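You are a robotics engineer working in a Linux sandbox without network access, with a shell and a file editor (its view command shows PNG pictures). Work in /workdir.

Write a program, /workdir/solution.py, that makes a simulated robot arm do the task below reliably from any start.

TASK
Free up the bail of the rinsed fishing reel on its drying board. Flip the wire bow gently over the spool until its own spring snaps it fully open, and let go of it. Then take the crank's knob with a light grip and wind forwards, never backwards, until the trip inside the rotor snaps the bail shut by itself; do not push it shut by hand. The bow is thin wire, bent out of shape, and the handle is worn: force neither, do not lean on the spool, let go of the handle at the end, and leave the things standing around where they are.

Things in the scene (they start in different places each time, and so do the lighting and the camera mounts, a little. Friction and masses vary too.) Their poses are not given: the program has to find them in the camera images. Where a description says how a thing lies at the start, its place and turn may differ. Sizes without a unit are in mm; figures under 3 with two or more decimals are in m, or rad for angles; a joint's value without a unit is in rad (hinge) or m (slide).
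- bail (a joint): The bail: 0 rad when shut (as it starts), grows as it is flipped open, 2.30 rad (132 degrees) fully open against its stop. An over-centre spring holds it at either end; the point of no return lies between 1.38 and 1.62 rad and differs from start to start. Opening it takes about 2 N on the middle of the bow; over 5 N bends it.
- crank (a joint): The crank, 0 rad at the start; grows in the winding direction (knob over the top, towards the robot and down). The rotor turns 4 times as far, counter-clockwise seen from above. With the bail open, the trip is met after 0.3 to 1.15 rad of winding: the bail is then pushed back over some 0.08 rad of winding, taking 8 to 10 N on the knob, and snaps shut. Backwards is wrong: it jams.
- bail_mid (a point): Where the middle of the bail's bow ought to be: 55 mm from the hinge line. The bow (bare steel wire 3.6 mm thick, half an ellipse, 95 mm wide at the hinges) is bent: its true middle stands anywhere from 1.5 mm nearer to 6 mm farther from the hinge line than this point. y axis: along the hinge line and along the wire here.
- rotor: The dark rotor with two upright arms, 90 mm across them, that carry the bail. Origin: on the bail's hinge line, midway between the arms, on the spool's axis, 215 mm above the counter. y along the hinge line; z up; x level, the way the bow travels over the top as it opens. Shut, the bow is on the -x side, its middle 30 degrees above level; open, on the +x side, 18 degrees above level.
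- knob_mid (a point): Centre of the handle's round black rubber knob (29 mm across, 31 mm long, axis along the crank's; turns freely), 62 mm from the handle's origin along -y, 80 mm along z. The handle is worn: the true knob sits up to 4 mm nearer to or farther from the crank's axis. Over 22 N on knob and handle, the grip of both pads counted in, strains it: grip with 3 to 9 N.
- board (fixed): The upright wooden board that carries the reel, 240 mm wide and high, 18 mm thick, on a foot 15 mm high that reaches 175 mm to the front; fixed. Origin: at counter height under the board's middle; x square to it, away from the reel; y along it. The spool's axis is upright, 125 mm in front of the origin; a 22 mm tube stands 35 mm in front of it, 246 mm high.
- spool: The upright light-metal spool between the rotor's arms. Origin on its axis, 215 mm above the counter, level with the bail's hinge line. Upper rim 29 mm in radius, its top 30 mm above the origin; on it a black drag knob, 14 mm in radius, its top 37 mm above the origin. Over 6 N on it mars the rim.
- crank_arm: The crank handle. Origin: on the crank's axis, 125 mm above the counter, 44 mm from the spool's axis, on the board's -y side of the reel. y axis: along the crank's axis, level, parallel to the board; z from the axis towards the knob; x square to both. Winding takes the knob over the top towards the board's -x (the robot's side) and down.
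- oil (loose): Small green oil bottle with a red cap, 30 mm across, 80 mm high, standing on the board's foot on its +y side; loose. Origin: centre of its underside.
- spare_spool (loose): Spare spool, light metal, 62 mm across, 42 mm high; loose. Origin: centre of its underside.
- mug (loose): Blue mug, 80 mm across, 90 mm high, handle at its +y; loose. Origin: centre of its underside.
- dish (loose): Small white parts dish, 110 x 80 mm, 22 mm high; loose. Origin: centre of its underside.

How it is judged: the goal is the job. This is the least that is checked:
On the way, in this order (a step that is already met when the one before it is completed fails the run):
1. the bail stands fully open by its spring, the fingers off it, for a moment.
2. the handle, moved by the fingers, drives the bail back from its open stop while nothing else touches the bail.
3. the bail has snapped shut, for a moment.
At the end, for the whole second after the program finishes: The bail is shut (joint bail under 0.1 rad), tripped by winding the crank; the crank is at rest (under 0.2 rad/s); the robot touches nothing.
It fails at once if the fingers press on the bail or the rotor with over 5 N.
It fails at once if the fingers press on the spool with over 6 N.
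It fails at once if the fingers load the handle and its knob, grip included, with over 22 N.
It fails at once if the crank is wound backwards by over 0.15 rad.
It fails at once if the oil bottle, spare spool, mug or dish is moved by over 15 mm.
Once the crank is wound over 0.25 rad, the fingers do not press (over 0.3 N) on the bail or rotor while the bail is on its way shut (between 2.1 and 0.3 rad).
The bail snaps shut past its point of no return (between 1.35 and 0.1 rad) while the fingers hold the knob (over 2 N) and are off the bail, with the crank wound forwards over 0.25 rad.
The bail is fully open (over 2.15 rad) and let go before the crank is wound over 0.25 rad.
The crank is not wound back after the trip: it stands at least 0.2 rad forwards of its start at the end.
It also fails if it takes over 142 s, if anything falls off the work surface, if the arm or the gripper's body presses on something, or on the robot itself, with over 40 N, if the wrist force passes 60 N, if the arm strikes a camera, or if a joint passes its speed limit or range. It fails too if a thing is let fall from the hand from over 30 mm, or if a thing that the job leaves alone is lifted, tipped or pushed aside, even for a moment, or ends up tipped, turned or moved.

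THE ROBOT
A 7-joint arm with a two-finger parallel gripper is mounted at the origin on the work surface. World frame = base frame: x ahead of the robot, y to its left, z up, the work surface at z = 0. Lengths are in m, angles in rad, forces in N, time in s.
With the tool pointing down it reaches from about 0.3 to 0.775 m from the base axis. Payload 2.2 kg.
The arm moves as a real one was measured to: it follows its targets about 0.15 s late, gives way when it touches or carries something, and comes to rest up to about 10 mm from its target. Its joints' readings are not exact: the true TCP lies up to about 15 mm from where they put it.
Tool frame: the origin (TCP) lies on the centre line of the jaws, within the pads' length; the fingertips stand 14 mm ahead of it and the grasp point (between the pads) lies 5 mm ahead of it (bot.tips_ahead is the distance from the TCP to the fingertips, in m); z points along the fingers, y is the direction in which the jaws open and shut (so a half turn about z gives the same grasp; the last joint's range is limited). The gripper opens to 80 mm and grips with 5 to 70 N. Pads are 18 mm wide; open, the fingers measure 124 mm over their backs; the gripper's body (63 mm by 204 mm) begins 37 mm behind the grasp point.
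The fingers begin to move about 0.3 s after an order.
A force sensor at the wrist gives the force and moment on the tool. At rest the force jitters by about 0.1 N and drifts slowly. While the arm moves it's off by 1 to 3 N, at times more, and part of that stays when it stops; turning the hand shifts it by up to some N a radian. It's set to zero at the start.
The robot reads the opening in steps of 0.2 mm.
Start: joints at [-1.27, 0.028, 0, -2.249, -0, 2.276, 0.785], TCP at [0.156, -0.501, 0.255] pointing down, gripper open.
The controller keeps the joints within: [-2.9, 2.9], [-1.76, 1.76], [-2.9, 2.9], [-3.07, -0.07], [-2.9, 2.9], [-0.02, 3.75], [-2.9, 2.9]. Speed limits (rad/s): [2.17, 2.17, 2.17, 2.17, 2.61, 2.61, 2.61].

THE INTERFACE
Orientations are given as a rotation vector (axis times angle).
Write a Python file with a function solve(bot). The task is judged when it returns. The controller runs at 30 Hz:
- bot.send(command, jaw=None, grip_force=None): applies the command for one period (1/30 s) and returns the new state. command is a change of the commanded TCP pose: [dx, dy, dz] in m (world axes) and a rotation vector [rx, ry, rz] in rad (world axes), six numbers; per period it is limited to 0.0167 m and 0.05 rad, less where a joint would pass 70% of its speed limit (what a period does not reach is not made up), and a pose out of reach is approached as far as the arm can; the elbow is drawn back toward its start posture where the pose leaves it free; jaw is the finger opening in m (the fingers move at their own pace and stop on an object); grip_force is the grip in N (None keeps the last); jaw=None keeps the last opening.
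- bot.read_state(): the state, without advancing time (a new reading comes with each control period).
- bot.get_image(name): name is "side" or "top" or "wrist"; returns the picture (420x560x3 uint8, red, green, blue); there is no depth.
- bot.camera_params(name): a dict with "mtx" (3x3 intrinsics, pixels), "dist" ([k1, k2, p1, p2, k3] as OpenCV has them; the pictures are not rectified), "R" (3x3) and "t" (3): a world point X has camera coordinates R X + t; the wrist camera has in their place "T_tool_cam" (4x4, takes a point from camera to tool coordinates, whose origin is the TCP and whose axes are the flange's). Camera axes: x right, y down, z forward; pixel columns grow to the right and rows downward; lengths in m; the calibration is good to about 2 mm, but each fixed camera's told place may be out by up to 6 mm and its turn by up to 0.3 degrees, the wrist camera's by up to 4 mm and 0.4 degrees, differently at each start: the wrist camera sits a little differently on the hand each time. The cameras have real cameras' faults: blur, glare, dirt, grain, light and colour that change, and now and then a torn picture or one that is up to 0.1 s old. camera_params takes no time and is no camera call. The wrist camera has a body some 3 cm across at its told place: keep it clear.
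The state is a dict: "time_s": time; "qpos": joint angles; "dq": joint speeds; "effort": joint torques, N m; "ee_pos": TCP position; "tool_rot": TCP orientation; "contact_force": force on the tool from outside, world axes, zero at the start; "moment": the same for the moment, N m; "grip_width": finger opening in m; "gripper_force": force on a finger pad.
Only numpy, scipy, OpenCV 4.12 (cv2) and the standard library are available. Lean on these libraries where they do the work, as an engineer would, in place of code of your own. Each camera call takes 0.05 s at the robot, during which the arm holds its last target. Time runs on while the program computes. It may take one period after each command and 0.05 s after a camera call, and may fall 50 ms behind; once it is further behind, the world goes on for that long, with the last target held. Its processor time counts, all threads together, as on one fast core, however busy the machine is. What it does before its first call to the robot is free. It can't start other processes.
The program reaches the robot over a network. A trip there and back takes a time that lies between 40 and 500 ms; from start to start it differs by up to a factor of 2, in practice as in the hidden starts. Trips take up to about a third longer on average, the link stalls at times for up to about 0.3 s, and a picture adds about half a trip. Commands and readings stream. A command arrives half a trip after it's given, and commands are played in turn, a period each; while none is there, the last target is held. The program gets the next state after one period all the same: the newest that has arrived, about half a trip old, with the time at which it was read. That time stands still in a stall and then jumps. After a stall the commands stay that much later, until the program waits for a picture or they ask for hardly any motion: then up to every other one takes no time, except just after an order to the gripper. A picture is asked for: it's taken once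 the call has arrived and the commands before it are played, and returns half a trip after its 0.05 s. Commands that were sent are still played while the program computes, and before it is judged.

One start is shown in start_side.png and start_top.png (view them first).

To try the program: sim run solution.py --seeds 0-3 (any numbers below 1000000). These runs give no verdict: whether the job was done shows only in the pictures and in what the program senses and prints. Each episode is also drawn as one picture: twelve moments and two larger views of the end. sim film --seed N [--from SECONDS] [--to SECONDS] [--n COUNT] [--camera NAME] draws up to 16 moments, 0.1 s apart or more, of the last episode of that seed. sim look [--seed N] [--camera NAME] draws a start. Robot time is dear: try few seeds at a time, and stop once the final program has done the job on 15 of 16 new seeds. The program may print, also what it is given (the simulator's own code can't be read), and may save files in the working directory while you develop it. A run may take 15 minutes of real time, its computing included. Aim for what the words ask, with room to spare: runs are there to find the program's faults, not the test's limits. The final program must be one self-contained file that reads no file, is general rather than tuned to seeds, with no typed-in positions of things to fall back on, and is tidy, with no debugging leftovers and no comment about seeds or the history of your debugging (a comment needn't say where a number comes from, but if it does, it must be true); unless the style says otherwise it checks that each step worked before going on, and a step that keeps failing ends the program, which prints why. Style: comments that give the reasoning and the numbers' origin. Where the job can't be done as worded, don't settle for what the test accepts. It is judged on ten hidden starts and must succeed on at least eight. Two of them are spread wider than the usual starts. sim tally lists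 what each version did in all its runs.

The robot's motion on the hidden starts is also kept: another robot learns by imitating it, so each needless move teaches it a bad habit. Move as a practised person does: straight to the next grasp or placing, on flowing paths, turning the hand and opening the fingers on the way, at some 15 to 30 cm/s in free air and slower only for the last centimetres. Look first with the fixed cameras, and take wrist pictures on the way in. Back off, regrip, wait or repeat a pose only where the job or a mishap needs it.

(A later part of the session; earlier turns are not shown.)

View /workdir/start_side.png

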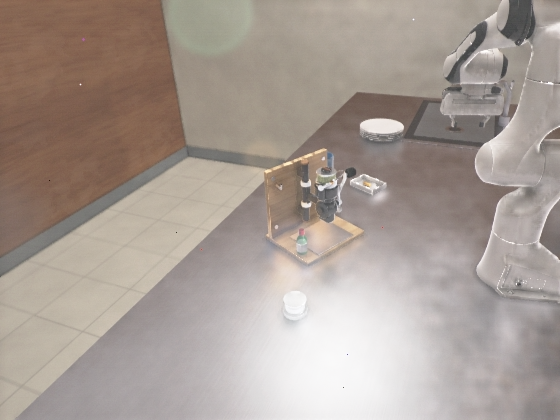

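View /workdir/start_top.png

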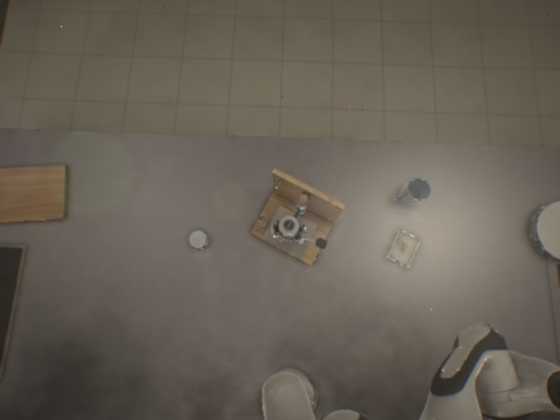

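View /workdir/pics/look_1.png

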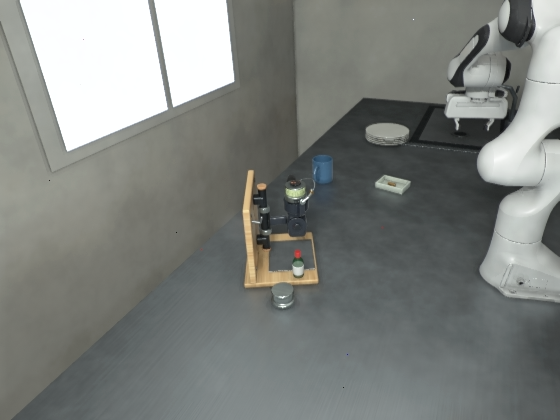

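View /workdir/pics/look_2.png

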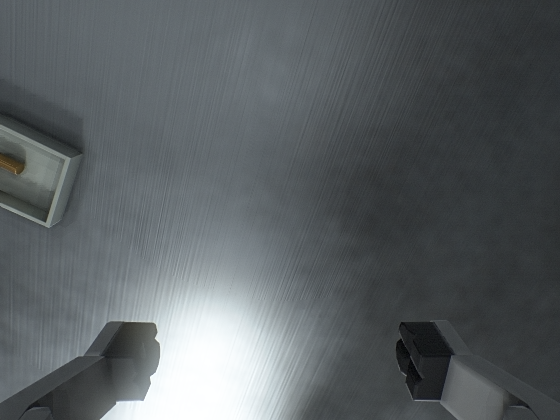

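```bash
cd /workdir; mkdir -p data; cat > probe0.py <<'E'
import numpy as np, pickle, time, os
def solve(bot):
    d={'state':bot.read_state()}
    for n in ('side','top','wrist'):
        d[n]=bot.get_image(n); d[n+'_p']=bot.camera_params(n)
        print(n, bot.read_state()['time_s'])
    k=int(abs(d['top_p']['t'][0])*1e7)
    pickle.dump(d,open(f'/workdir/data/s_{k}.pkl','wb'))
    print('file',k)
    np.set_printoptions(precision=4,suppress=True)
    print(d['state']); print([a for a in dir(bot) if a[0]!='_'], bot.tips_ahead)
    for n in ('side','top','wrist'): print(d[n+'_p'])
E
time sim run probe0.py --seeds 0-3
```

```text
seed 0: ran (3.69 s)
  peaks (forces smoothed over 0.04 s; joint_speed as a share of its limit): {'wrist_N': 0.06, 'joint_speed': 0.0}
  printed:
    side 0.575
    top 1.3667
    wrist 2.15
    file 341983
    {'time_s': 0.0, 'qpos': array([-1.2701,  0.0269,  0.0001, -2.2504, -0.    ,  2.2762,  0.7854]), 'dq': array([-0.002 , -0.0002, -0.0017,  0.0004,  0.0011,  0.0031,  0.0004]), 'effort': array([ -0.0055, -29.3295,   0.0365,  21.107 ,   0.4732,   2.3487,
             0.0637]), 'ee_pos': array([ 0.1554, -0.5008,  0.2544]), 'tool_rot': array([-2.5286,  1.8631,  0.0015]), 'contact_force': array([0., 0., 0.]), 'moment': array([-0.0021, -0.0013, -0.0031]), 'gripper_force': 0.0, 'grip_width': 0.080523}
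    ['Unreachable', 'camera_params', 'get_image', 'read_state', 'send', 'tips_ahead'] 0.0136
    {'mtx': array([[428.05  ,   0.    , 306.8   ],
           [  0.    , 428.05  , 195.2375],
           [  0.    ,   0.    ,   1.    ]]), 'dist': array([0.0271, 0.    , 0.    , 0.    , 0.    ]), 'R': array([[-0.9155, -0.4021,  0.0167],
           [-0.1986,  0.4155, -0.8876],
           [ 0.35  , -0.8159, -0.4602]]), 't': array([0.5333, 0.2406, 1.1521])}
    {'mtx': array([[372.89,   0.  , 279.5 ],
           [  0.  , 372.89, 209.5 ],
           [  0.  ,   0.  ,   1.  ]]), 'dist': array([-0.05,  0.06,  0.  ,  0.  ,  0.  ]), 'R': array([[-0.0252, -0.9997, -0.0023],
           [-0.9769,  0.0251, -0.2121],
           [ 0.2121, -0.0031, -0.9772]]), 't': array([0.0342, 0.5943, 1.1739])}
    {'mtx': array([[343.5075,   0.    , 277.6713],
           [  0.    , 342.6062, 212.4225],
           [  0.    ,   0.    ,   1.    ]]), 'dist': array([-0.0511,  0.0548, -0.    ,  0.0004, -0.0177]), 'T_tool_cam': array([[-0.0011, -0.9327, -0.3607,  0.0788],
           [ 1.    , -0.001 , -0.0004, -0.0027],
           [ 0.    , -0.3607,  0.9327, -0.0788],
           [ 0.    ,  0.    ,  0.    ,  1.    ]])}
seed 1: ran (3.43 s)
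  peaks (forces smoothed over 0.04 s; joint_speed as a share of its limit): {'wrist_N': 0.06, 'joint_speed': 0.0}
  printed:
    side 0.4583
    top 1.1917
    wrist 1.8917
    file 585364
    {'time_s': 0.0, 'qpos': array([-1.2701,  0.0269,  0.0001, -2.2504,  0.    ,  2.2762,  0.7854]), 'dq': array([-0.0017,  0.0005,  0.0021,  0.0021,  0.0014,  0.0016,  0.0009]), 'effort': array([ -0.0048, -29.3243,   0.039 ,  21.1132,   0.4778,   2.3507,
             0.0637]), 'ee_pos': array([ 0.1554, -0.5008,  0.2544]), 'tool_rot': array([-2.5286,  1.8631,  0.0015]), 'contact_force': array([0., 0., 0.]), 'moment': array([ 0.0031, -0.007 ,  0.0021]), 'gripper_force': 0.0, 'grip_width': 0.080523}
    ['Unreachable', 'camera_params', 'get_image', 'read_state', 'send', 'tips_ahead'] 0.0136
    {'mtx': array([[428.05  ,   0.    , 306.8   ],
           [  0.    , 428.05  , 195.2375],
           [  0.    ,   0.    ,   1.    ]]), 'dist': array([0.0271, 0.    , 0.    , 0.    , 0.    ]), 'R': array([[-0.9243, -0.381 , -0.0197],
           [-0.1618,  0.4384, -0.8841],
           [ 0.3455, -0.814 , -0.4669]]), 't': array([0.5444, 0.2153, 1.1741])}
    {'mtx': array([[372.89,   0.  , 279.5 ],
           [  0.  , 372.89, 209.5 ],
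           [  0.  ,   0.  ,   1.  ]]), 'dist': array([-0.05,  0.06,  0.  ,  0.  ,  0.  ]), 'R': array([[-0.0397, -0.9992, -0.0097],
           [-0.9747,  0.0409, -0.2196],
           [ 0.2198,  0.0007, -0.9755]]), 't': array([0.0585, 0.5898, 1.1935])}
    {'mtx': array([[343.5075,   0.    , 277.6713],
           [  0.    , 342.6062, 212.4225],
           [  0.    ,   0.    ,   1.    ]]), 'dist': array([-0.0511,  0.0548, -0.    ,  0.0004, -0.0177]), 'T_tool_cam': array([[-0.0011, -0.9327, -0.3607,  0.0788],
           [ 1.    , -0.001 , -0.0004, -0.0027],
           [ 0.    , -0.3607,  0.9327, -0.0788],
           [ 0.    ,  0.    ,  0.    ,  1.    ]])}
seed 2: ran (2.87 s)
  peaks (forces smoothed over 0.04 s; joint_speed as a share of its limit): {'wrist_N': 0.06, 'joint_speed': 0.0}
  printed:
    side 0.3667
    top 0.8667
    wrist 1.4083
    file 805357
    {'time_s': 0.0, 'qpos': array([-1.2701,  0.0269,  0.0001, -2.2504, -0.    ,  2.2762,  0.7854]), 'dq': array([ 0.0012,  0.0013,  0.0011, -0.001 ,  0.0011,  0.0006,  0.0003]), 'effort': array([ -0.0056, -29.3291,   0.0312,  21.1069,   0.4746,   2.349 ,
             0.0581]), 'ee_pos': array([ 0.1554, -0.5008,  0.2544]), 'tool_rot': array([-2.5286,  1.8631,  0.0015]), 'contact_force': array([0., 0., 0.]), 'moment': array([ 0.0008,  0.004 , -0.0022]), 'gripper_force': 0.0, 'grip_width': 0.080523}
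    ['Unreachable', 'camera_params', 'get_image', 'read_state', 'send', 'tips_ahead'] 0.0136
    {'mtx': array([[428.05  ,   0.    , 306.8   ],
           [  0.    , 428.05  , 195.2375],
           [  0.    ,   0.    ,   1.    ]]), 'dist': array([0.0271, 0.    , 0.    , 0.    , 0.    ]), 'R': array([[-0.9155, -0.4024,  0.003 ],
           [-0.1923,  0.4309, -0.8817],
           [ 0.3535, -0.8077, -0.4718]]), 't': array([0.547 , 0.2424, 1.1848])}
    {'mtx': array([[372.89,   0.  , 279.5 ],
           [  0.  , 372.89, 209.5 ],
           [  0.  ,   0.  ,   1.  ]]), 'dist': array([-0.05,  0.06,  0.  ,  0.  ,  0.  ]), 'R': array([[-0.1026, -0.9947,  0.0024],
           [-0.9711,  0.0996, -0.2167],
           [ 0.2153, -0.0246, -0.9762]]), 't': array([0.0805, 0.5936, 1.1998])}
    {'mtx': array([[343.5075,   0.    , 277.6713],
           [  0.    , 342.6062, 212.4225],
           [  0.    ,   0.    ,   1.    ]]), 'dist': array([-0.0511,  0.0548, -0.    ,  0.0004, -0.0177]), 'T_tool_cam': array([[-0.0011, -0.9327, -0.3607,  0.0788],
           [ 1.    , -0.001 , -0.0004, -0.0027],
           [ 0.    , -0.3607,  0.9327, -0.0788],
           [ 0.    ,  0.    ,  0.    ,  1.    ]])}
seed 3: ran (3.33 s)
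  peaks (forces smoothed over 0.04 s; joint_speed as a share of its limit): {'wrist_N': 0.06, 'joint_speed': 0.0}
  printed:
    side 0.45
    top 1.125
    wrist 1.8167
    file 336583
    {'time_s': 0.0, 'qpos': array([-1.2701,  0.0269,  0.0001, -2.2504,  0.    ,  2.2762,  0.7854]), 'dq': array([ 0.0002,  0.0017, -0.0004, -0.0006,  0.0002, -0.001 ,  0.0001]), 'effort': array([ -0.0003, -29.3269,   0.0339,  21.1022,   0.4745,   2.3521,
             0.0647]), 'ee_pos': array([ 0.1554, -0.5008,  0.2544]), 'tool_rot': array([-2.5286,  1.8631,  0.0015]), 'contact_force': array([0., 0., 0.]), 'moment': array([-0.002 , -0.0028, -0.0043]), 'gripper_force': 0.0, 'grip_width': 0.080523}
    ['Unreachable', 'camera_params', 'get_image', 'read_state', 'send', 'tips_ahead'] 0.0136
    {'mtx': array([[428.05  ,   0.    , 306.8   ],
           [  0.    , 428.05  , 195.2375],
           [  0.    ,   0.    ,   1.    ]]), 'dist': array([0.0271, 0.    , 0.    , 0.    , 0.    ]), 'R': array([[-0.9194, -0.3933,  0.0099],
           [-0.1801,  0.3983, -0.8994],
           [ 0.3498, -0.8287, -0.437 ]]), 't': array([0.52  , 0.2523, 1.1757])}
    {'mtx': array([[372.89,   0.  , 279.5 ],
           [  0.  , 372.89, 209.5 ],
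           [  0.  ,   0.  ,   1.  ]]), 'dist': array([-0.05,  0.06,  0.  ,  0.  ,  0.  ]), 'R': array([[ 0.023 , -0.9997, -0.006 ],
           [-0.9824, -0.0215, -0.1857],
           [ 0.1856,  0.0102, -0.9826]]), 't': array([0.0337, 0.5757, 1.2146])}
    {'mtx': array([[343.5075,   0.    , 277.6713],
           [  0.    , 342.6062, 212.4225],
           [  0.    ,   0.    ,   1.    ]]), 'dist': array([-0.0511,  0.0548, -0.    ,  0.0004, -0.0177]), 'T_tool_cam': array([[-0.0011, -0.9327, -0.3607,  0.0788],
           [ 1.    , -0.001 , -0.0004, -0.0027],
           [ 0.    , -0.3607,  0.9327, -0.0788],
           [ 0.    ,  0.    ,  0.    ,  1.    ]])}
4 run

real	0m5.098s
user	0m0.025s
sys	0m0.003s
```

```bash
cd /workdir; mv data/s_341983.pkl data/s0.pkl; mv data/s_585364.pkl data/s1.pkl; mv data/s_805357.pkl data/s2.pkl; mv data/s_336583.pkl data/s3.pkl
sed -i "/print(d\['state/d; /print(d\[n/d; /print(n, bot/d" probe0.py
sim run probe0.py --seeds 4-15 > o.txt; python3 - <<'E'
import re,os,pickle,cv2,numpy as np
for s,k in re.findall(r'seed (\d+):.*?file (\d+)',open('o.txt').read(),re.S): os.rename(f'data/s_{k}.pkl',f'data/s{s}.pkl')
for n in ('top','side'):
    ims=[pickle.load(open(f'data/s{s}.pkl','rb'))[n][:,:,::-1] for s in range(16)]
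    ims=[i[90:330,140:440] for i in ims]
    cv2.imwrite(f'pics/all_{n}.png',cv2.resize(np.vstack([np.hstack(ims[i*4:i*4+4]) for i in range(4)]),None,fx=1.5,fy=1.5,interpolation=cv2.INTER_CUBIC))
E
```

View /workdir/pics/all_top.png

View /workdir/pics/all_side.png

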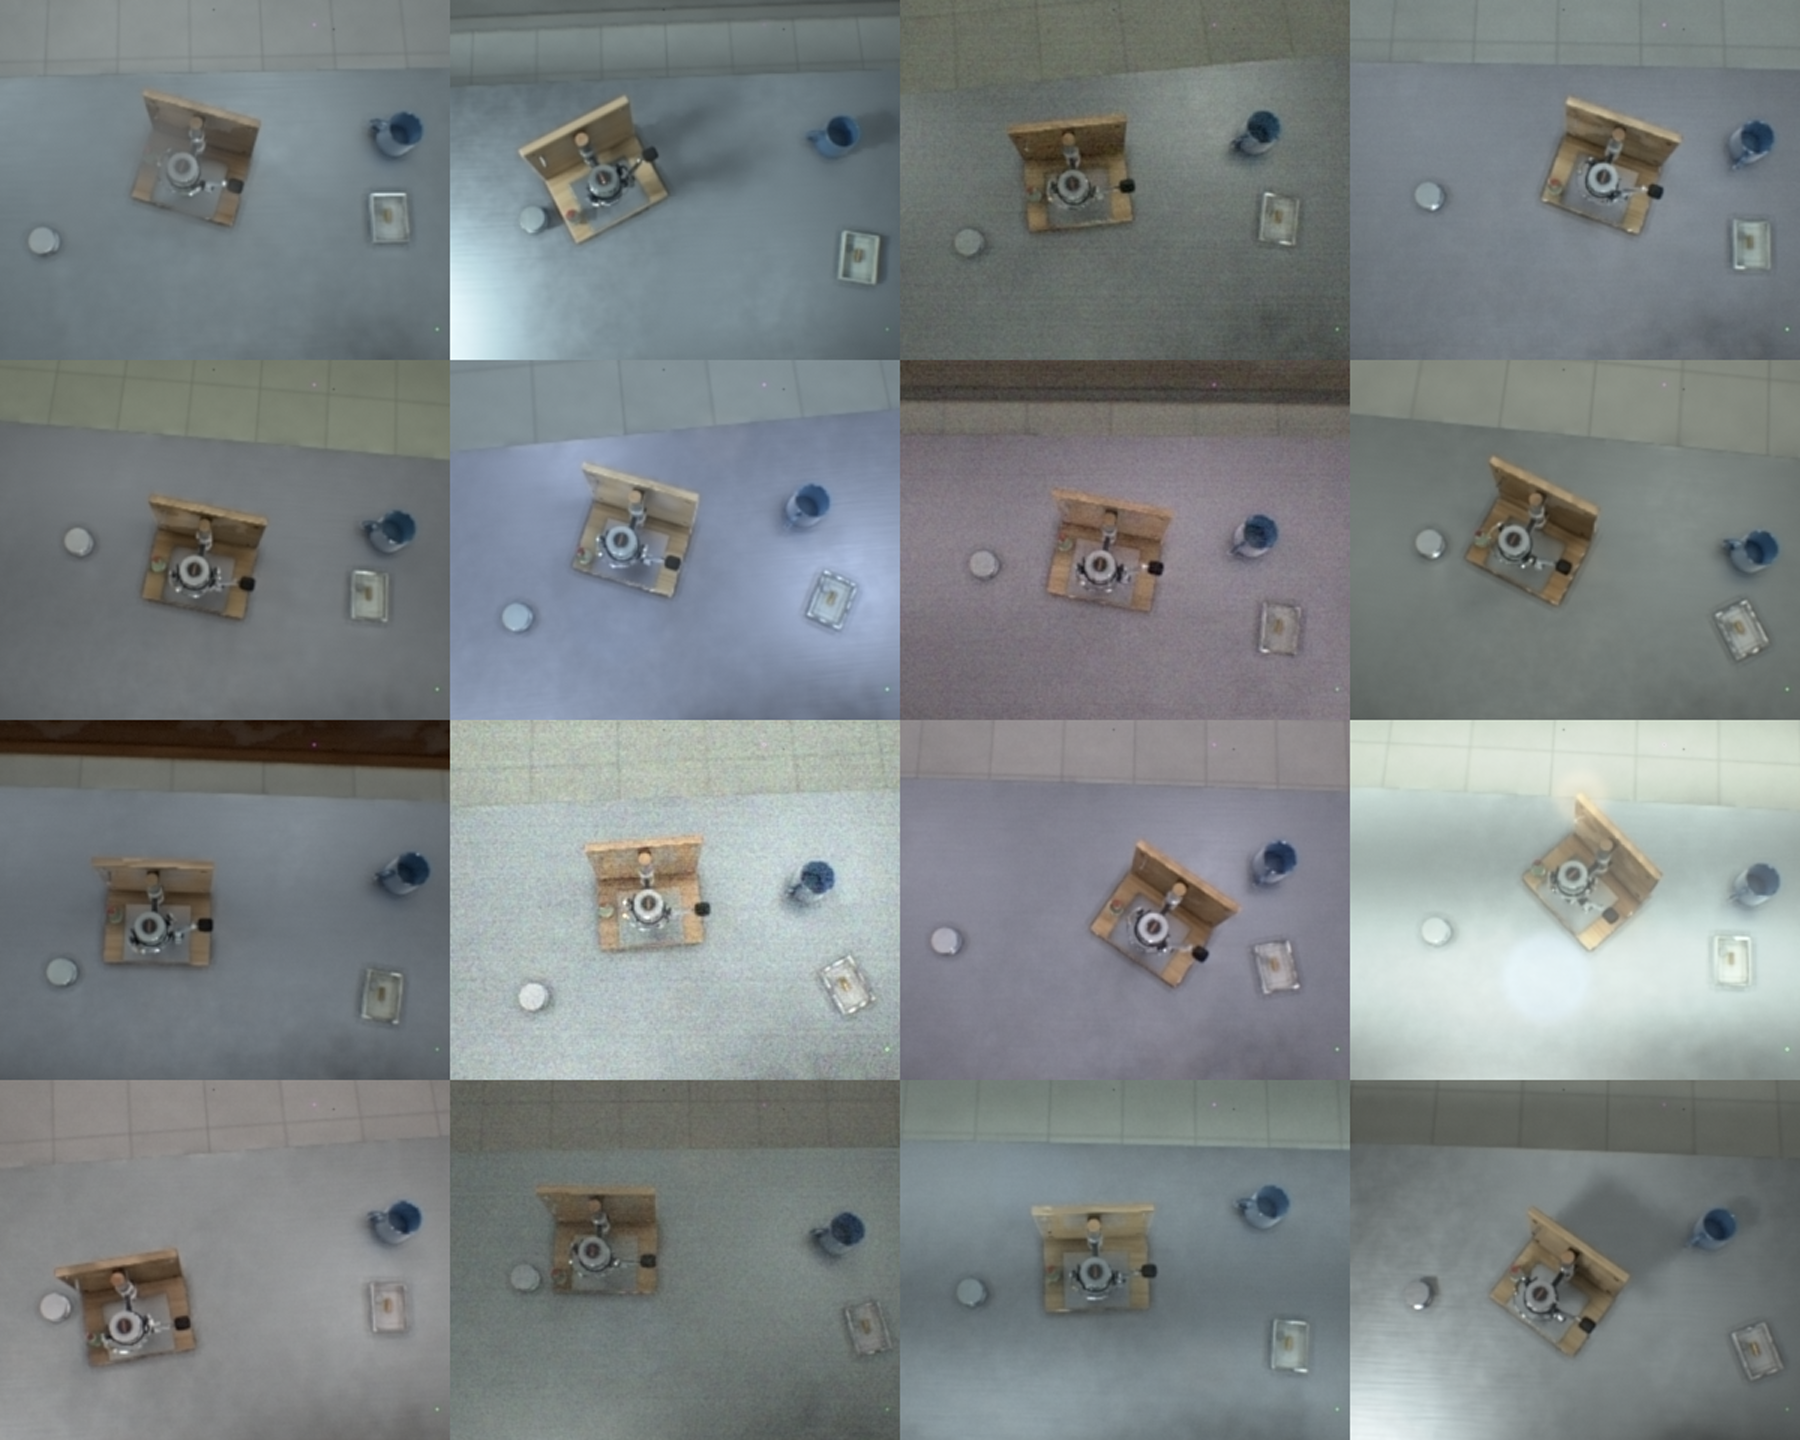

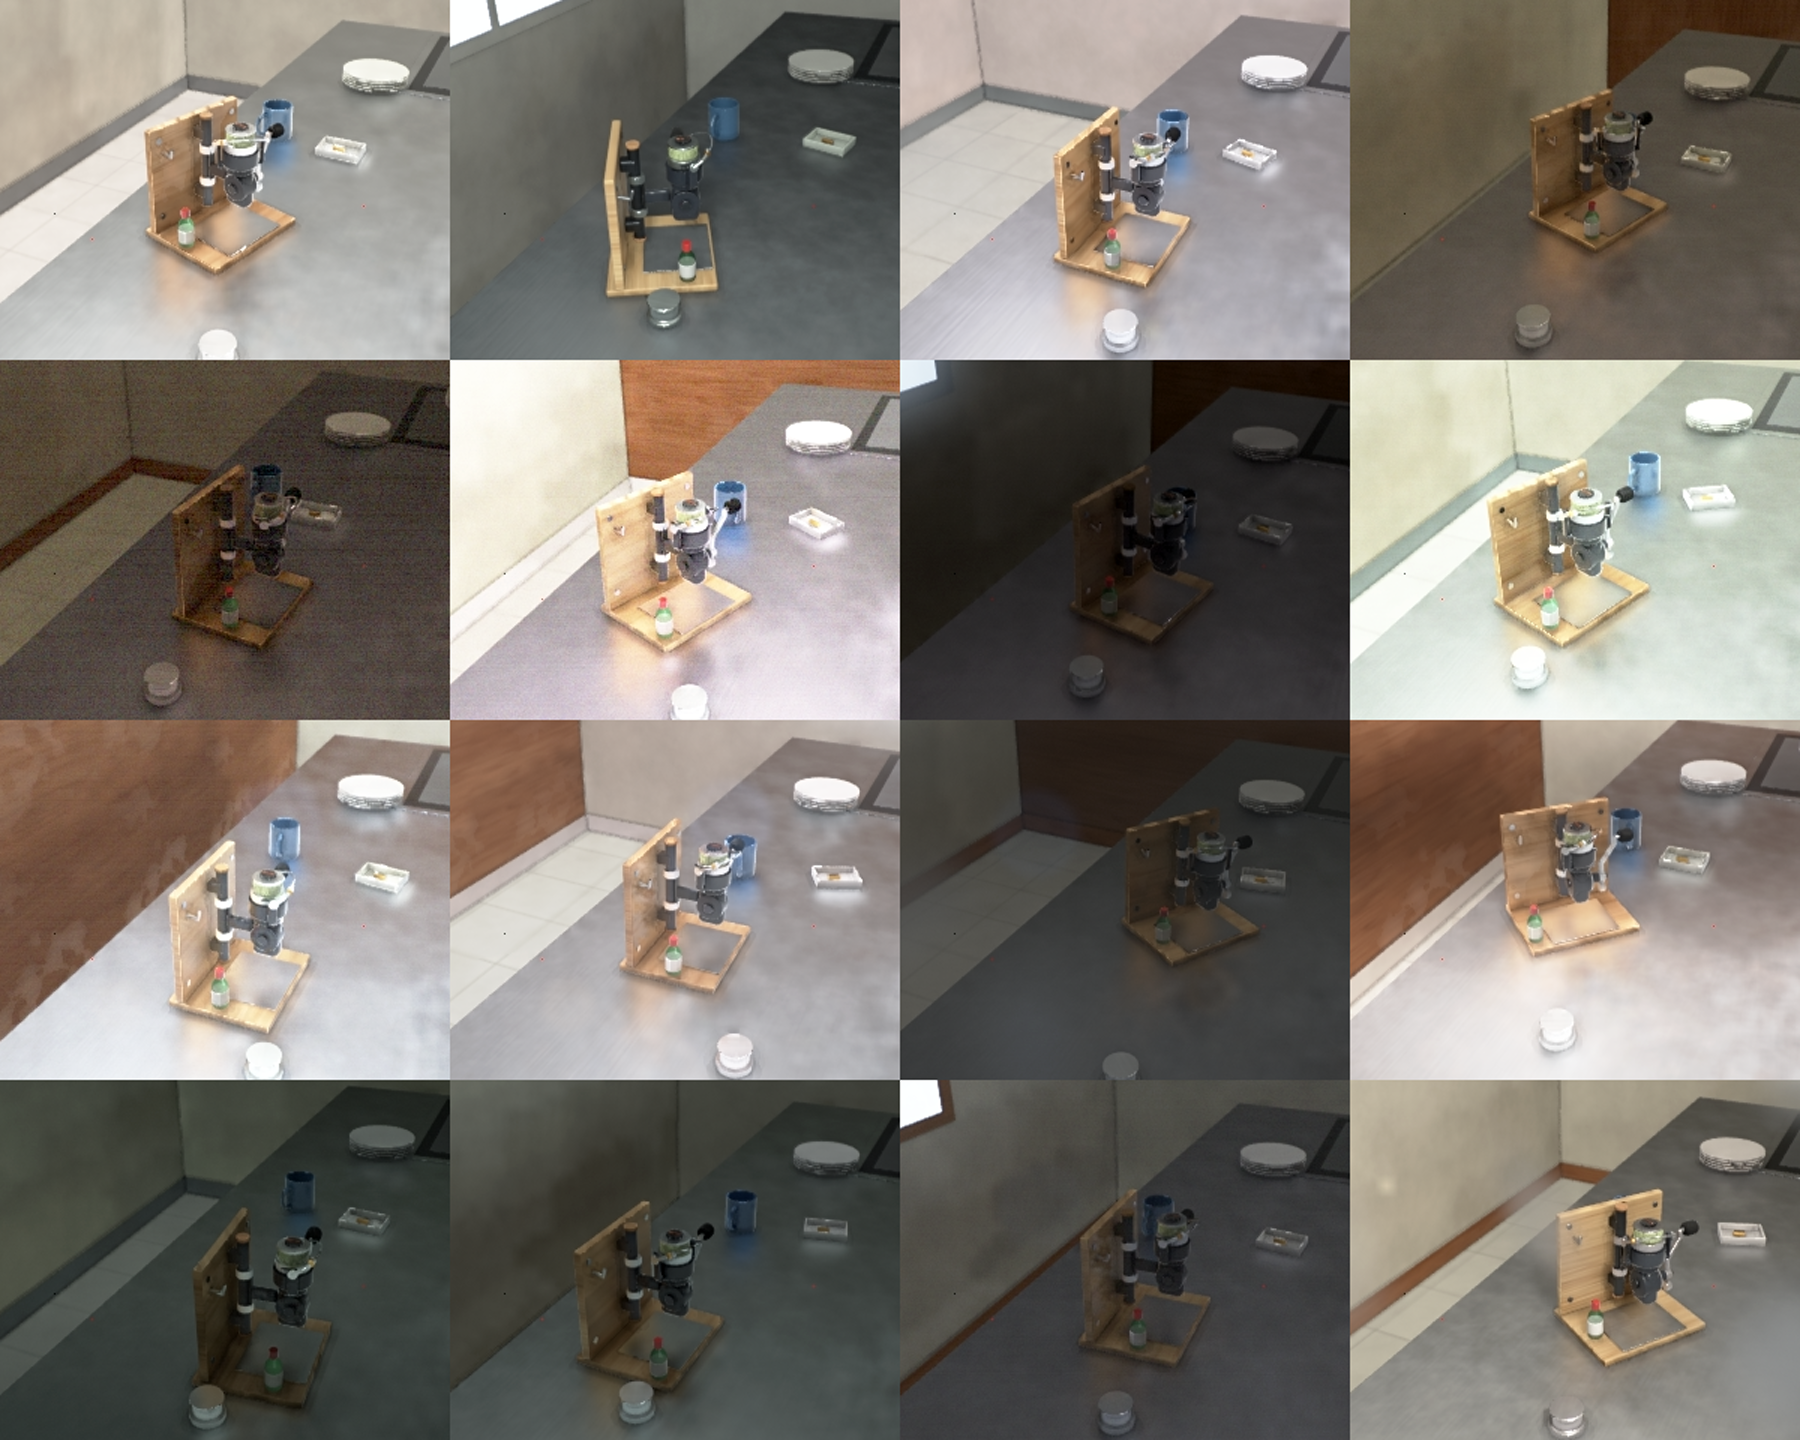

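```bash
cd /workdir; cat > lib.py <<'E'
import numpy as np, cv2
from scipy.spatial.transform import Rotation as Rot
from scipy.optimize import minimize, least_squares
from scipy.ndimage import map_coordinates
def Rz(a): return Rot.from_rotvec([0,0,a]).as_matrix()
def Ry(a): return Rot.from_rotvec([0,a,0]).as_matrix()
def Rx(a): return Rot.from_rotvec([a,0,0]).as_matrix()
def project(P,R,t,par):
    c=P@R.T+t
    x=c[...,0]/c[...,2]; y=c[...,1]/c[...,2]; r=x*x+y*y
    k1,k2,p1,p2,k3=par['dist']; f=1+r*(k1+r*(k2+r*k3)); K=par['mtx']
    return np.stack([K[0,0]*(x*f+2*p1*x*y+p2*(r+2*x*x))+K[0,2],K[1,1]*(y*f+p1*(r+2*y*y)+2*p2*x*y)+K[1,2]],-1)
def box(x0,x1,y0,y1,z0,z1): return np.array([[x,y,z] for x in(x0,x1) for y in(y0,y1) for z in(z0,z1)])
def wood(img):
    f=cv2.GaussianBlur(img.astype(np.float32),(0,0),1.0)
    w=(f[...,0]-f[...,2])/(f.sum(2)+30)
    return w-np.median(w[140:330,120:440])
BOX=[box(-.009,.009,-.12,.12,0,.24),box(-.175,.02,-.12,.12,0,.015)]
def find_board(img,par):
    w=wood(img); R,t=par['R'],par['t']
    ins=np.array([[0,y,.24] for y in np.linspace(-.11,.11,8)]+[[x,y,.015] for x in np.linspace(-.16,-.03,4) for y in(-.105,.105)]+[[-.009,y,z] for y in(-.1,-.05,.05,.1) for z in(.08,.16)])
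    out=np.array([[.035,y,.24] for y in np.linspace(-.11,.11,5)]+[[x,y,.015] for x in np.linspace(-.16,-.05,3) for y in(-.15,.15)]+[[-.2,y,.015] for y in np.linspace(-.11,.11,5)]+[[0,y,.24] for y in(-.145,.145)]+[[-.125,0,.245],[-.125,.015,.245],[-.125,-.015,.245]])
    P=np.vstack([ins,out]); wt=np.r_[np.full(len(ins),1/len(ins)),np.full(len(out),-1/len(out))]
    wb=cv2.GaussianBlur(np.clip(w,-.02,.12),(0,0),2)
    g=np.stack(np.meshgrid(np.arange(.4,.86,.02),np.arange(-.36,.37,.02),[0]),-1).reshape(-1,1,3)
    best=(-9,)
    for a in np.arange(-1.3,1.31,.13):
        uv=project(g+P@Rz(a).T,R,t,par).astype(np.float32)
        s=cv2.remap(wb,uv[...,0],uv[...,1],cv2.INTER_LINEAR)@wt
        i=s.argmax()
        if s[i]>best[0]: best=(s[i],g[i,0,0],g[i,0,1],a)
    # outline edges: point, outward step
    E=[];N=[]
    for u in np.linspace(-.11,.11,14):
        E+= [[.009,u,.24],[-.175,u,.008]]; N+=[[1,0,0],[-1,0,0]]
    for u in np.linspace(-.165,-.04,9):
        for s in(-1,1): E.append([u,s*.12,.008]); N.append([0,s,0])
    for u in np.linspace(.12,.24,6):
        for s in(-1,1): E.append([0,s*.12,u]); N.append([0,s,0])
    E=np.array(E);N=np.array(N)
    p=np.array(best[1:])
    for d in(.012,.005):
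        def f(p):
            uv=project(np.stack([E-d*N,E+d*N])@Rz(p[2]).T+[p[0],p[1],0],R,t,par)
            v=map_coordinates(cv_w,[uv[...,1],uv[...,0]],order=1)
            return -(v[0]-v[1]).mean()
        cv_w=cv2.GaussianBlur(np.clip(w,-.02,.15),(0,0),d*200)
        r=minimize(f,p,method='Nelder-Mead',options=dict(initial_simplex=p+np.vstack([np.zeros(3),np.diag([d,d,6*d])]),xatol=3e-4,fatol=1e-4)); p=r.x
    return p,best[0],-r.fun
E
cat > t1.py <<'E'
from lib import *
import pickle,time
ims=[]
for s in range(16):
    d=pickle.load(open(f'data/s{s}.pkl','rb')); t=time.time()
    p,a,b=find_board(d['top'],d['top_p']); sp=np.r_[p[:2],0]+Rz(p[2])@[-.125,0,0]
    print(s,p.round(3),sp.round(3),round(a,3),round(b,3),round(time.time()-t,2))
    row=[]
    for n in('top','side'):
        par=d[n+'_p']; pr=lambda P:project(np.array(P)@Rz(p[2]).T+[p[0],p[1],0],par['R'],par['t'],par)
        c=pr([-.08,0,.13]).astype(int)-60
        im=d[n][c[1]:c[1]+120,c[0]:c[0]+120,::-1].astype(float); im=cv2.resize((im*min(3,130/im.mean())).clip(0,255).astype(np.uint8),None,fx=3,fy=3,interpolation=cv2.INTER_CUBIC)
        for q in list(pr(np.vstack(BOX)))+list(pr([[-.125,0,.252],[-.035,0,.246]])): cv2.circle(im,tuple(((q-c+.5)*3).astype(int)),2,(0,0,255),-1)
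        row.append(im)
    ims.append(np.hstack(row))
cv2.imwrite('pics/z.png',np.vstack([np.hstack(ims[i*3:i*3+3]) for i in range(4)]))
E
python3 t1.py
```

View /workdir/pics/z.png

```text
0 [ 0.701  0.036 -0.307] [0.581 0.073 0.   ] 0.076 0.037 0.05
1 [0.67  0.2   0.452] [0.558 0.146 0.   ] 0.104 0.046 0.05
2 [0.681 0.098 0.002] [0.556 0.098 0.   ] 0.108 0.049 0.05
3 [ 0.663 -0.078 -0.32 ] [ 0.545 -0.039  0.   ] 0.104 0.048 0.05
4 [ 0.615  0.048 -0.125] [0.491 0.063 0.   ] 0.098 0.055 0.05
5 [ 0.667  0.051 -0.396] [0.552 0.1   0.   ] 0.096 0.043 0.06
6 [ 0.634  0.015 -0.18 ] [0.511 0.037 0.   ] 0.094 0.044 0.04
7 [ 0.657  0.087 -0.361] [0.54  0.131 0.   ] 0.104 0.05 0.05
8 [ 0.626  0.129 -0.005] [0.501 0.129 0.   ] 0.101 0.048 0.05
9 [0.681 0.054 0.036] [0.556 0.05  0.   ] 0.093 0.044 0.06
10 [ 0.59  -0.134 -0.576] [ 0.485 -0.066  0.   ] 0.104 0.059 0.05
11 [ 0.691 -0.068 -0.764] [0.601 0.019 0.   ] 0.073 0.032 0.04
12 [0.562 0.205 0.091] [0.438 0.194 0.   ] 0.098 0.048 0.05
13 [ 0.696  0.161 -0.026] [0.571 0.164 0.   ] 0.088 0.038 0.05
14 [0.637 0.06  0.066] [0.512 0.052 0.   ] 0.09 0.04 0.05
15 [ 0.576  0.012 -0.593] [0.473 0.082 0.   ] 0.096 0.043 0.05
```

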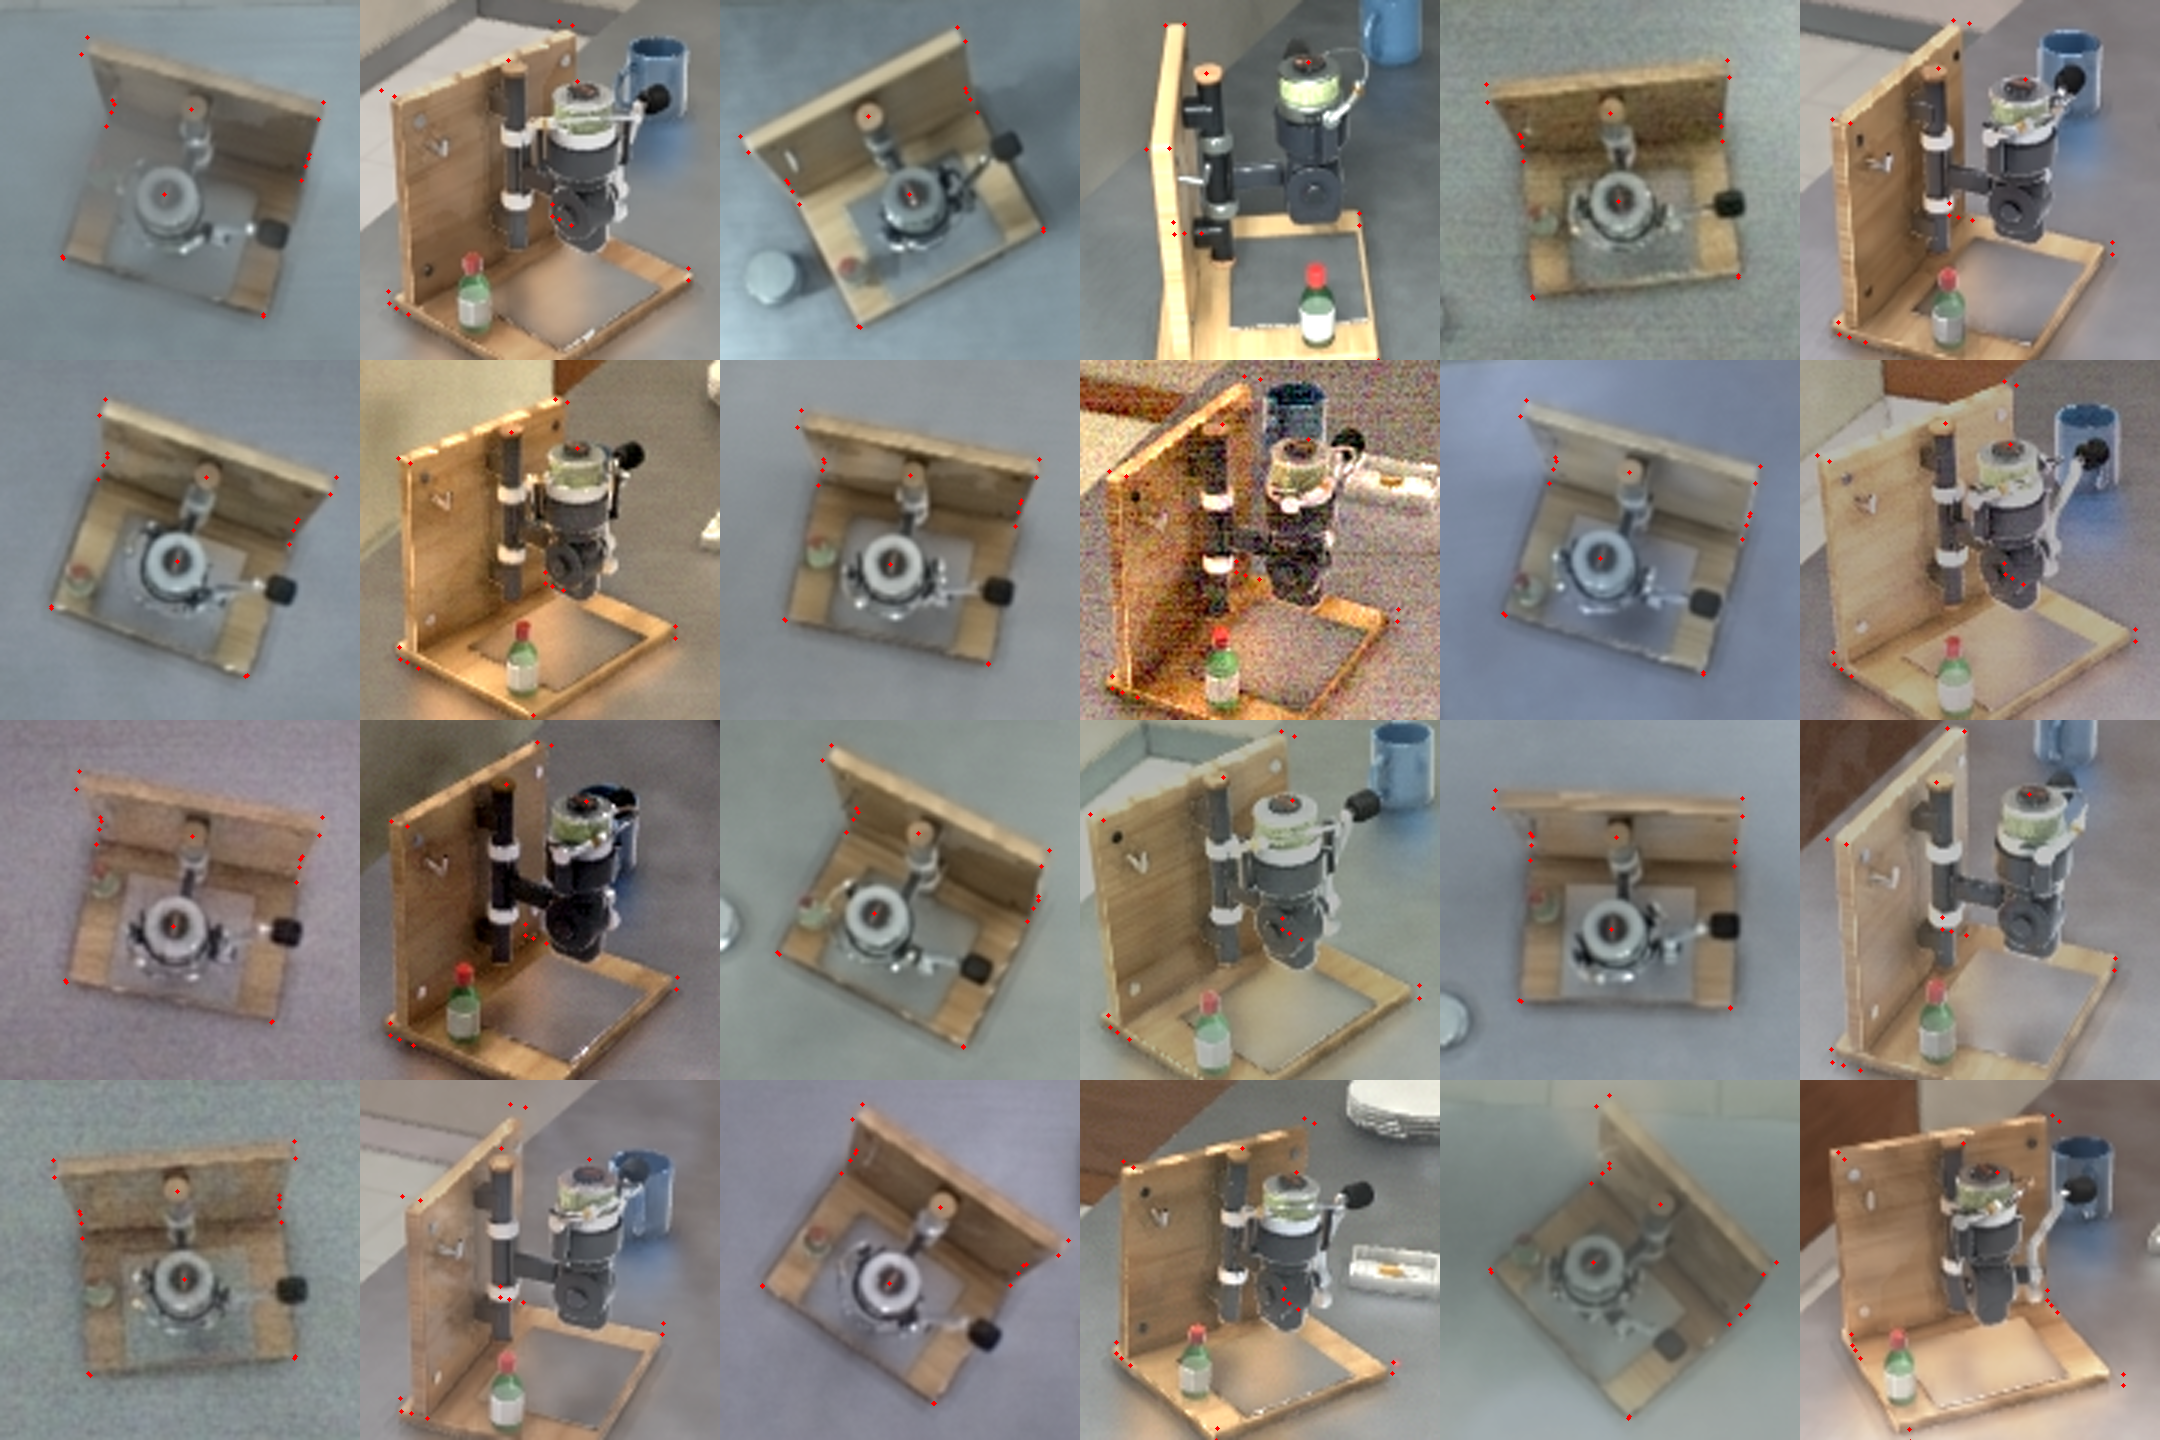

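```bash
cd /workdir; cat >> lib.py <<'E'
DH=[(0,.333,0),(0,0,-np.pi/2),(0,.316,np.pi/2),(.0825,0,np.pi/2),(-.0825,.384,-np.pi/2),(0,0,np.pi/2),(.088,0,np.pi/2)]
def fk(q,L=.107+.0986):
    R=np.eye(3);p=np.zeros(3);ax=[];og=[]
    for (a,d,al),th in zip(DH,q):
        p=p+R@[a,0,0];R=R@Rx(al);p=p+R@[0,0,d];R=R@Rz(th);ax.append(R[:,2]);og.append(p)
    p=p+R[:,2]*L;R=R@Rz(-np.pi/4)
    J=np.array([np.r_[np.cross(a,p-o),a] for a,o in zip(ax,og)]).T
    return p,R,J
Q0=np.array([-1.27,.028,0,-2.249,0,2.276,.785])
def ik(p,R,q=None):
    q=np.array([0,0,0,-2.2,0,2.2,.785]) if q is None else q.copy()
    for i in range(80):
        a,B,J=fk(q);e=np.r_[p-a,Rot.from_matrix(R@B.T).as_rotvec()]
        Ji=J.T@np.linalg.inv(J@J.T+1e-4*np.eye(6))
        q=q+.5*Ji@e+.1*(np.eye(7)-Ji@J)@(Q0-q)*(i<40)
    return q
DOWN=np.diag([1.,-1,-1])
def hand(yaw,tilt): return Rz(yaw)@Ry(-tilt)@DOWN
E
cat > t2.py <<'E'
from lib import *
np.set_printoptions(precision=3,suppress=True)
p,R,J=fk([-1.2701,0.0269,0.0001,-2.2504,0,2.2762,0.7854]);print(p,Rot.from_matrix(R).as_rotvec())
for sp in([.42,.0],[.44,.2],[.53,.05],[.63,0]):
  for yaw in(-1.2,-.2,.9):
    for tilt in(.7,1.0):
        print(sp,yaw,tilt,ik(np.r_[sp,.215]+Rz(yaw)@[-.065,0,.03],hand(yaw,tilt)))
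print('knob')
for sp in([.42,.0],[.44,.2],[.6,0]):
  for yaw in(-.9,-.2,.6):
    for phi,tilt in((0,.3),(1.5,.3),(1.5,.8)):
        print(sp,yaw,phi,tilt,ik(np.r_[sp,.125]+Rz(yaw)@[-.08*np.sin(phi),-.106,.08*np.cos(phi)],hand(yaw,tilt)@Rz(np.pi/2)))
E
python3 t2.py
cat > probe1_body.py <<'E'
import pickle
def solve(bot):
    log=[];pics=[]
    s=bot.read_state(); cp=s['ee_pos'].copy(); cR=Rot.from_rotvec(s['tool_rot']).as_matrix()
    top=bot.get_image('top'); tp=bot.camera_params('top')
    b,_,_=find_board(top,tp); S=np.r_[b[:2],.215]+Rz(b[2])@[-.125,0,0]; B=Rz(b[2])
    def step(p,R,jaw=None):
        nonlocal cp,cR
        s=bot.send(np.r_[p-cp,Rot.from_matrix(R@cR.T).as_rotvec()],jaw=jaw); cp,cR=p,R
        log.append((cp,cR,s))
    def move(p,R,T,jaw=None,hold=15):
        p0,R0=cp,cR; w=Rot.from_matrix(R@R0.T).as_rotvec(); n=int(T*30)
        for i in range(1,n+1):
            u=.5-.5*np.cos(np.pi*i/n); step(p0+u*(p-p0),Rot.from_rotvec(u*w).as_matrix()@R0,jaw)
        for i in range(hold): step(p,R)
    def pic():
        a=bot.read_state(); im=bot.get_image('wrist'); pics.append((im,bot.read_state(),len(log)))
    pic()
    y=b[2]
    move(S+B@[-.06,-.1,.17],hand(y-.3,.2),2.5); pic()
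    move(S+B@[-.06,0,.13],hand(y,.2),1.2); pic()
    move(S+B@[-.09,0,.08],hand(y,.6),1.2,jaw=.03); pic()
    move(S+B@[-.10,0,.04],hand(y,.8),1.2,jaw=0.0); pic()
    for a in np.linspace(.4,1.9,5):
        move(S+B@[-.1*np.cos(a),0,.1*np.sin(a)],hand(y,.8-(a-.4)*.65),1.2,hold=10); pic()
    move(S+B@[-.02,-.106,.09],hand(y,.3)@Rz(np.pi/2),2,jaw=.06); pic()
    move(S+B@[-.02,-.106,.05],hand(y,.3)@Rz(np.pi/2),1); pic()
    pickle.dump(dict(log=log,pics=pics,b=b,S=S,top=top,tp=tp,wp=bot.camera_params('wrist')),open(f"/workdir/data/p_{int(abs(tp['t'][0])*1e7)}.pkl",'wb'))
E
cat lib.py probe1_body.py > probe1.py; sim run probe1.py --seeds 2-3; ls data
```

```text
[ 0.155 -0.501  0.254] [-2.529  1.863  0.001]
[0.42, 0.0] -1.2 0.7 [-0.836 -0.825  1.297 -2.72   0.135  2.449  2.232]
[0.42, 0.0] -1.2 1.0 [-0.886 -1.072  1.492 -2.716  0.111  2.442  2.344]
[0.42, 0.0] -0.2 0.7 [-0.258 -0.614  0.43  -3.196  0.009  3.29   1.16 ]
[0.42, 0.0] -0.2 1.0 [-0.652 -0.322  1.014 -3.232  0.386  3.945  1.048]
[0.42, 0.0] 0.9 0.7 [-0.352 -0.419  0.035 -2.822  1.06   2.358 -1.235]
[0.42, 0.0] 0.9 1.0 [ 0.719 -1.027 -1.383 -2.945 -0.016  2.789 -0.678]
[0.44, 0.2] -1.2 0.7 [ 0.021  0.149  0.773 -2.191 -0.763  1.844  3.18 ]
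[0.44, 0.2] -1.2 1.0 [-0.97  -1.23   1.641 -2.176  0.274  1.98   2.394]
[0.44, 0.2] -0.2 0.7 [-0.436 -0.654  1.211 -2.873  0.2    3.023  1.615]
[0.44, 0.2] -0.2 1.0 [-0.582 -0.911  1.547 -2.929  0.388  3.258  1.717]
[0.44, 0.2] 0.9 0.7 [-0.253 -0.413  0.627 -2.778  1.542  2.598 -1.046]
[0.44, 0.2] 0.9 1.0 [ 1.485 -0.742 -1.519 -2.994 -0.359  3.512  0.022]
[0.53, 0.05] -1.2 0.7 [-0.28   0.099  0.698 -2.261 -0.907  2.071  2.969]
[0.53, 0.05] -1.2 1.0 [-0.113  0.196  0.641 -2.225 -1.155  1.807  3.169]
[0.53, 0.05] -0.2 0.7 [-0.869 -0.348  1.117 -2.836  0.106  3.308  1.2  ]
[0.53, 0.05] -0.2 1.0 [-1.32  -0.505  1.635 -2.897  0.187  3.763  1.337]
[0.53, 0.05] 0.9 0.7 [-0.562 -0.132  0.456 -2.535  1.2    2.458 -1.174]
[0.53, 0.05] 0.9 1.0 [-0.665 -0.098  0.459 -2.557  1.542  2.253 -1.526]
[0.63, 0] -1.2 0.7 [-0.12   0.303  0.407 -1.991 -0.986  2.082  2.848]
[0.63, 0] -1.2 1.0 [-0.036  0.363  0.41  -1.982 -1.259  1.87   3.048]
[0.63, 0] -0.2 0.7 [-0.632  0.1    0.531 -2.35  -1.521  3.041  2.348]
[0.63, 0] -0.2 1.0 [-1.889 -0.555  1.891 -2.603 -0.152  3.759  1.481]
[0.63, 0] 0.9 0.7 [-0.952  0.22   0.795 -2.213  0.873  2.531 -1.003]
[0.63, 0] 0.9 1.0 [-0.885  0.234  0.654 -2.215  1.318  2.36  -1.412]
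knob
[0.42, 0.0] -0.9 0 0.3 [-0.854 -0.694  0.97  -2.977  0.688  2.633  2.706]
[0.42, 0.0] -0.9 1.5 0.3 [-0.7   -0.521  1.236 -3.115  0.894  2.892  2.886]
[0.42, 0.0] -0.9 1.5 0.8 [-1.24  -0.679  2.182 -2.84   2.185  3.401  2.068]
[0.42, 0.0] -0.2 0 0.3 [-0.784 -0.309  0.64  -2.829  0.576  2.835  1.887]
[0.42, 0.0] -0.2 1.5 0.3 [-0.391 -0.143  0.42  -2.984  1.201  3.153  1.388]
[0.42, 0.0] -0.2 1.5 0.8 [ 1.54  -1.103 -1.937 -3.109  0.4    4.475  1.226]
[0.42, 0.0] 0.6 0 0.3 [-0.713 -0.041  0.521 -2.538  0.521  2.661  1.121]
[0.42, 0.0] 0.6 1.5 0.3 [-0.804  0.054  0.517 -2.675  0.744  2.836  0.765]
[0.42, 0.0] 0.6 1.5 0.8 [-0.858  0.081  0.413 -2.644  1.626  2.499 -0.18 ]
[0.44, 0.2] -0.9 0 0.3 [-0.691 -0.816  1.306 -2.761  0.751  2.393  3.192]
[0.44, 0.2] -0.9 1.5 0.3 [-0.673 -0.786  1.625 -2.772  0.929  2.506  3.348]
[0.44, 0.2] -0.9 1.5 0.8 [-0.558 -1.226  1.824 -2.725  0.792  2.412  3.683]
[0.44, 0.2] -0.2 0 0.3 [-0.752 -0.408  1.139 -2.755  0.594  2.778  2.42 ]
[0.44, 0.2] -0.2 1.5 0.3 [-0.74  -0.269  1.375 -2.953  0.765  3.085  2.45 ]
[0.44, 0.2] -0.2 1.5 0.8 [-0.053  0.51   0.775 -2.937  0.939  4.322  2.26 ]
[0.44, 0.2] 0.6 0 0.3 [-0.504  0.016  0.73  -2.52   0.295  2.798  1.717]
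[0.44, 0.2] 0.6 1.5 0.3 [-0.544  0.079  0.765 -2.726  0.625  3.043  1.353]
[0.44, 0.2] 0.6 1.5 0.8 [-0.451  0.076  0.584 -2.634  2.319  2.728 -0.375]
[0.6, 0] -0.9 0 0.3 [-0.563  0.055  0.451 -2.431 -0.506  2.642  3.568]
[0.6, 0] -0.9 1.5 0.3 [-0.334  0.127  0.299 -2.564 -0.817  2.777  3.972]
[0.6, 0] -0.9 1.5 0.8 [-0.064  0.594  0.508 -2.365  1.464  4.164  1.986]
[0.6, 0] -0.2 0 0.3 [-0.408  0.199  0.223 -2.283 -0.126  2.775  2.472]
[0.6, 0] -0.2 1.5 0.3 [-0.086  0.2   -0.078 -2.559  0.042  3.058  2.355]
[0.6, 0] -0.2 1.5 0.8 [-2.526 -0.595  2.277 -2.665 -0.377  3.955  2.977]
[0.6, 0] 0.6 0 0.3 [-0.507  0.433  0.371 -1.925  0.103  2.545  1.493]
[0.6, 0] 0.6 1.5 0.3 [-0.617  0.443  0.379 -2.143  0.187  2.743  1.302]
[0.6, 0] 0.6 1.5 0.8 [-0.942  0.533  0.711 -2.149  1.299  2.824  0.158]
seed 2: ran (28.43 s)
  peaks (forces smoothed over 0.04 s; joint_speed as a share of its limit): {'wrist_N': 0.87, 'joint_speed': 0.51}
seed 3: ran (30.31 s, 0.05 s of it while the program computed)
  peaks (forces smoothed over 0.04 s; joint_speed as a share of its limit): {'wrist_N': 0.8, 'joint_speed': 0.46}
seed 2 drawn, picture: /workdir/pics/film_18_2.png
seed 3 drawn, picture: /workdir/pics/film_18_3.png
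2 run
p_336583.pkl
p_805357.pkl
s0.pkl
s1.pkl
s10.pkl
s11.pkl
s12.pkl
s13.pkl
s14.pkl
s15.pkl
s2.pkl
s3.pkl
s4.pkl
s5.pkl
s6.pkl
s7.pkl
s8.pkl
s9.pkl
```

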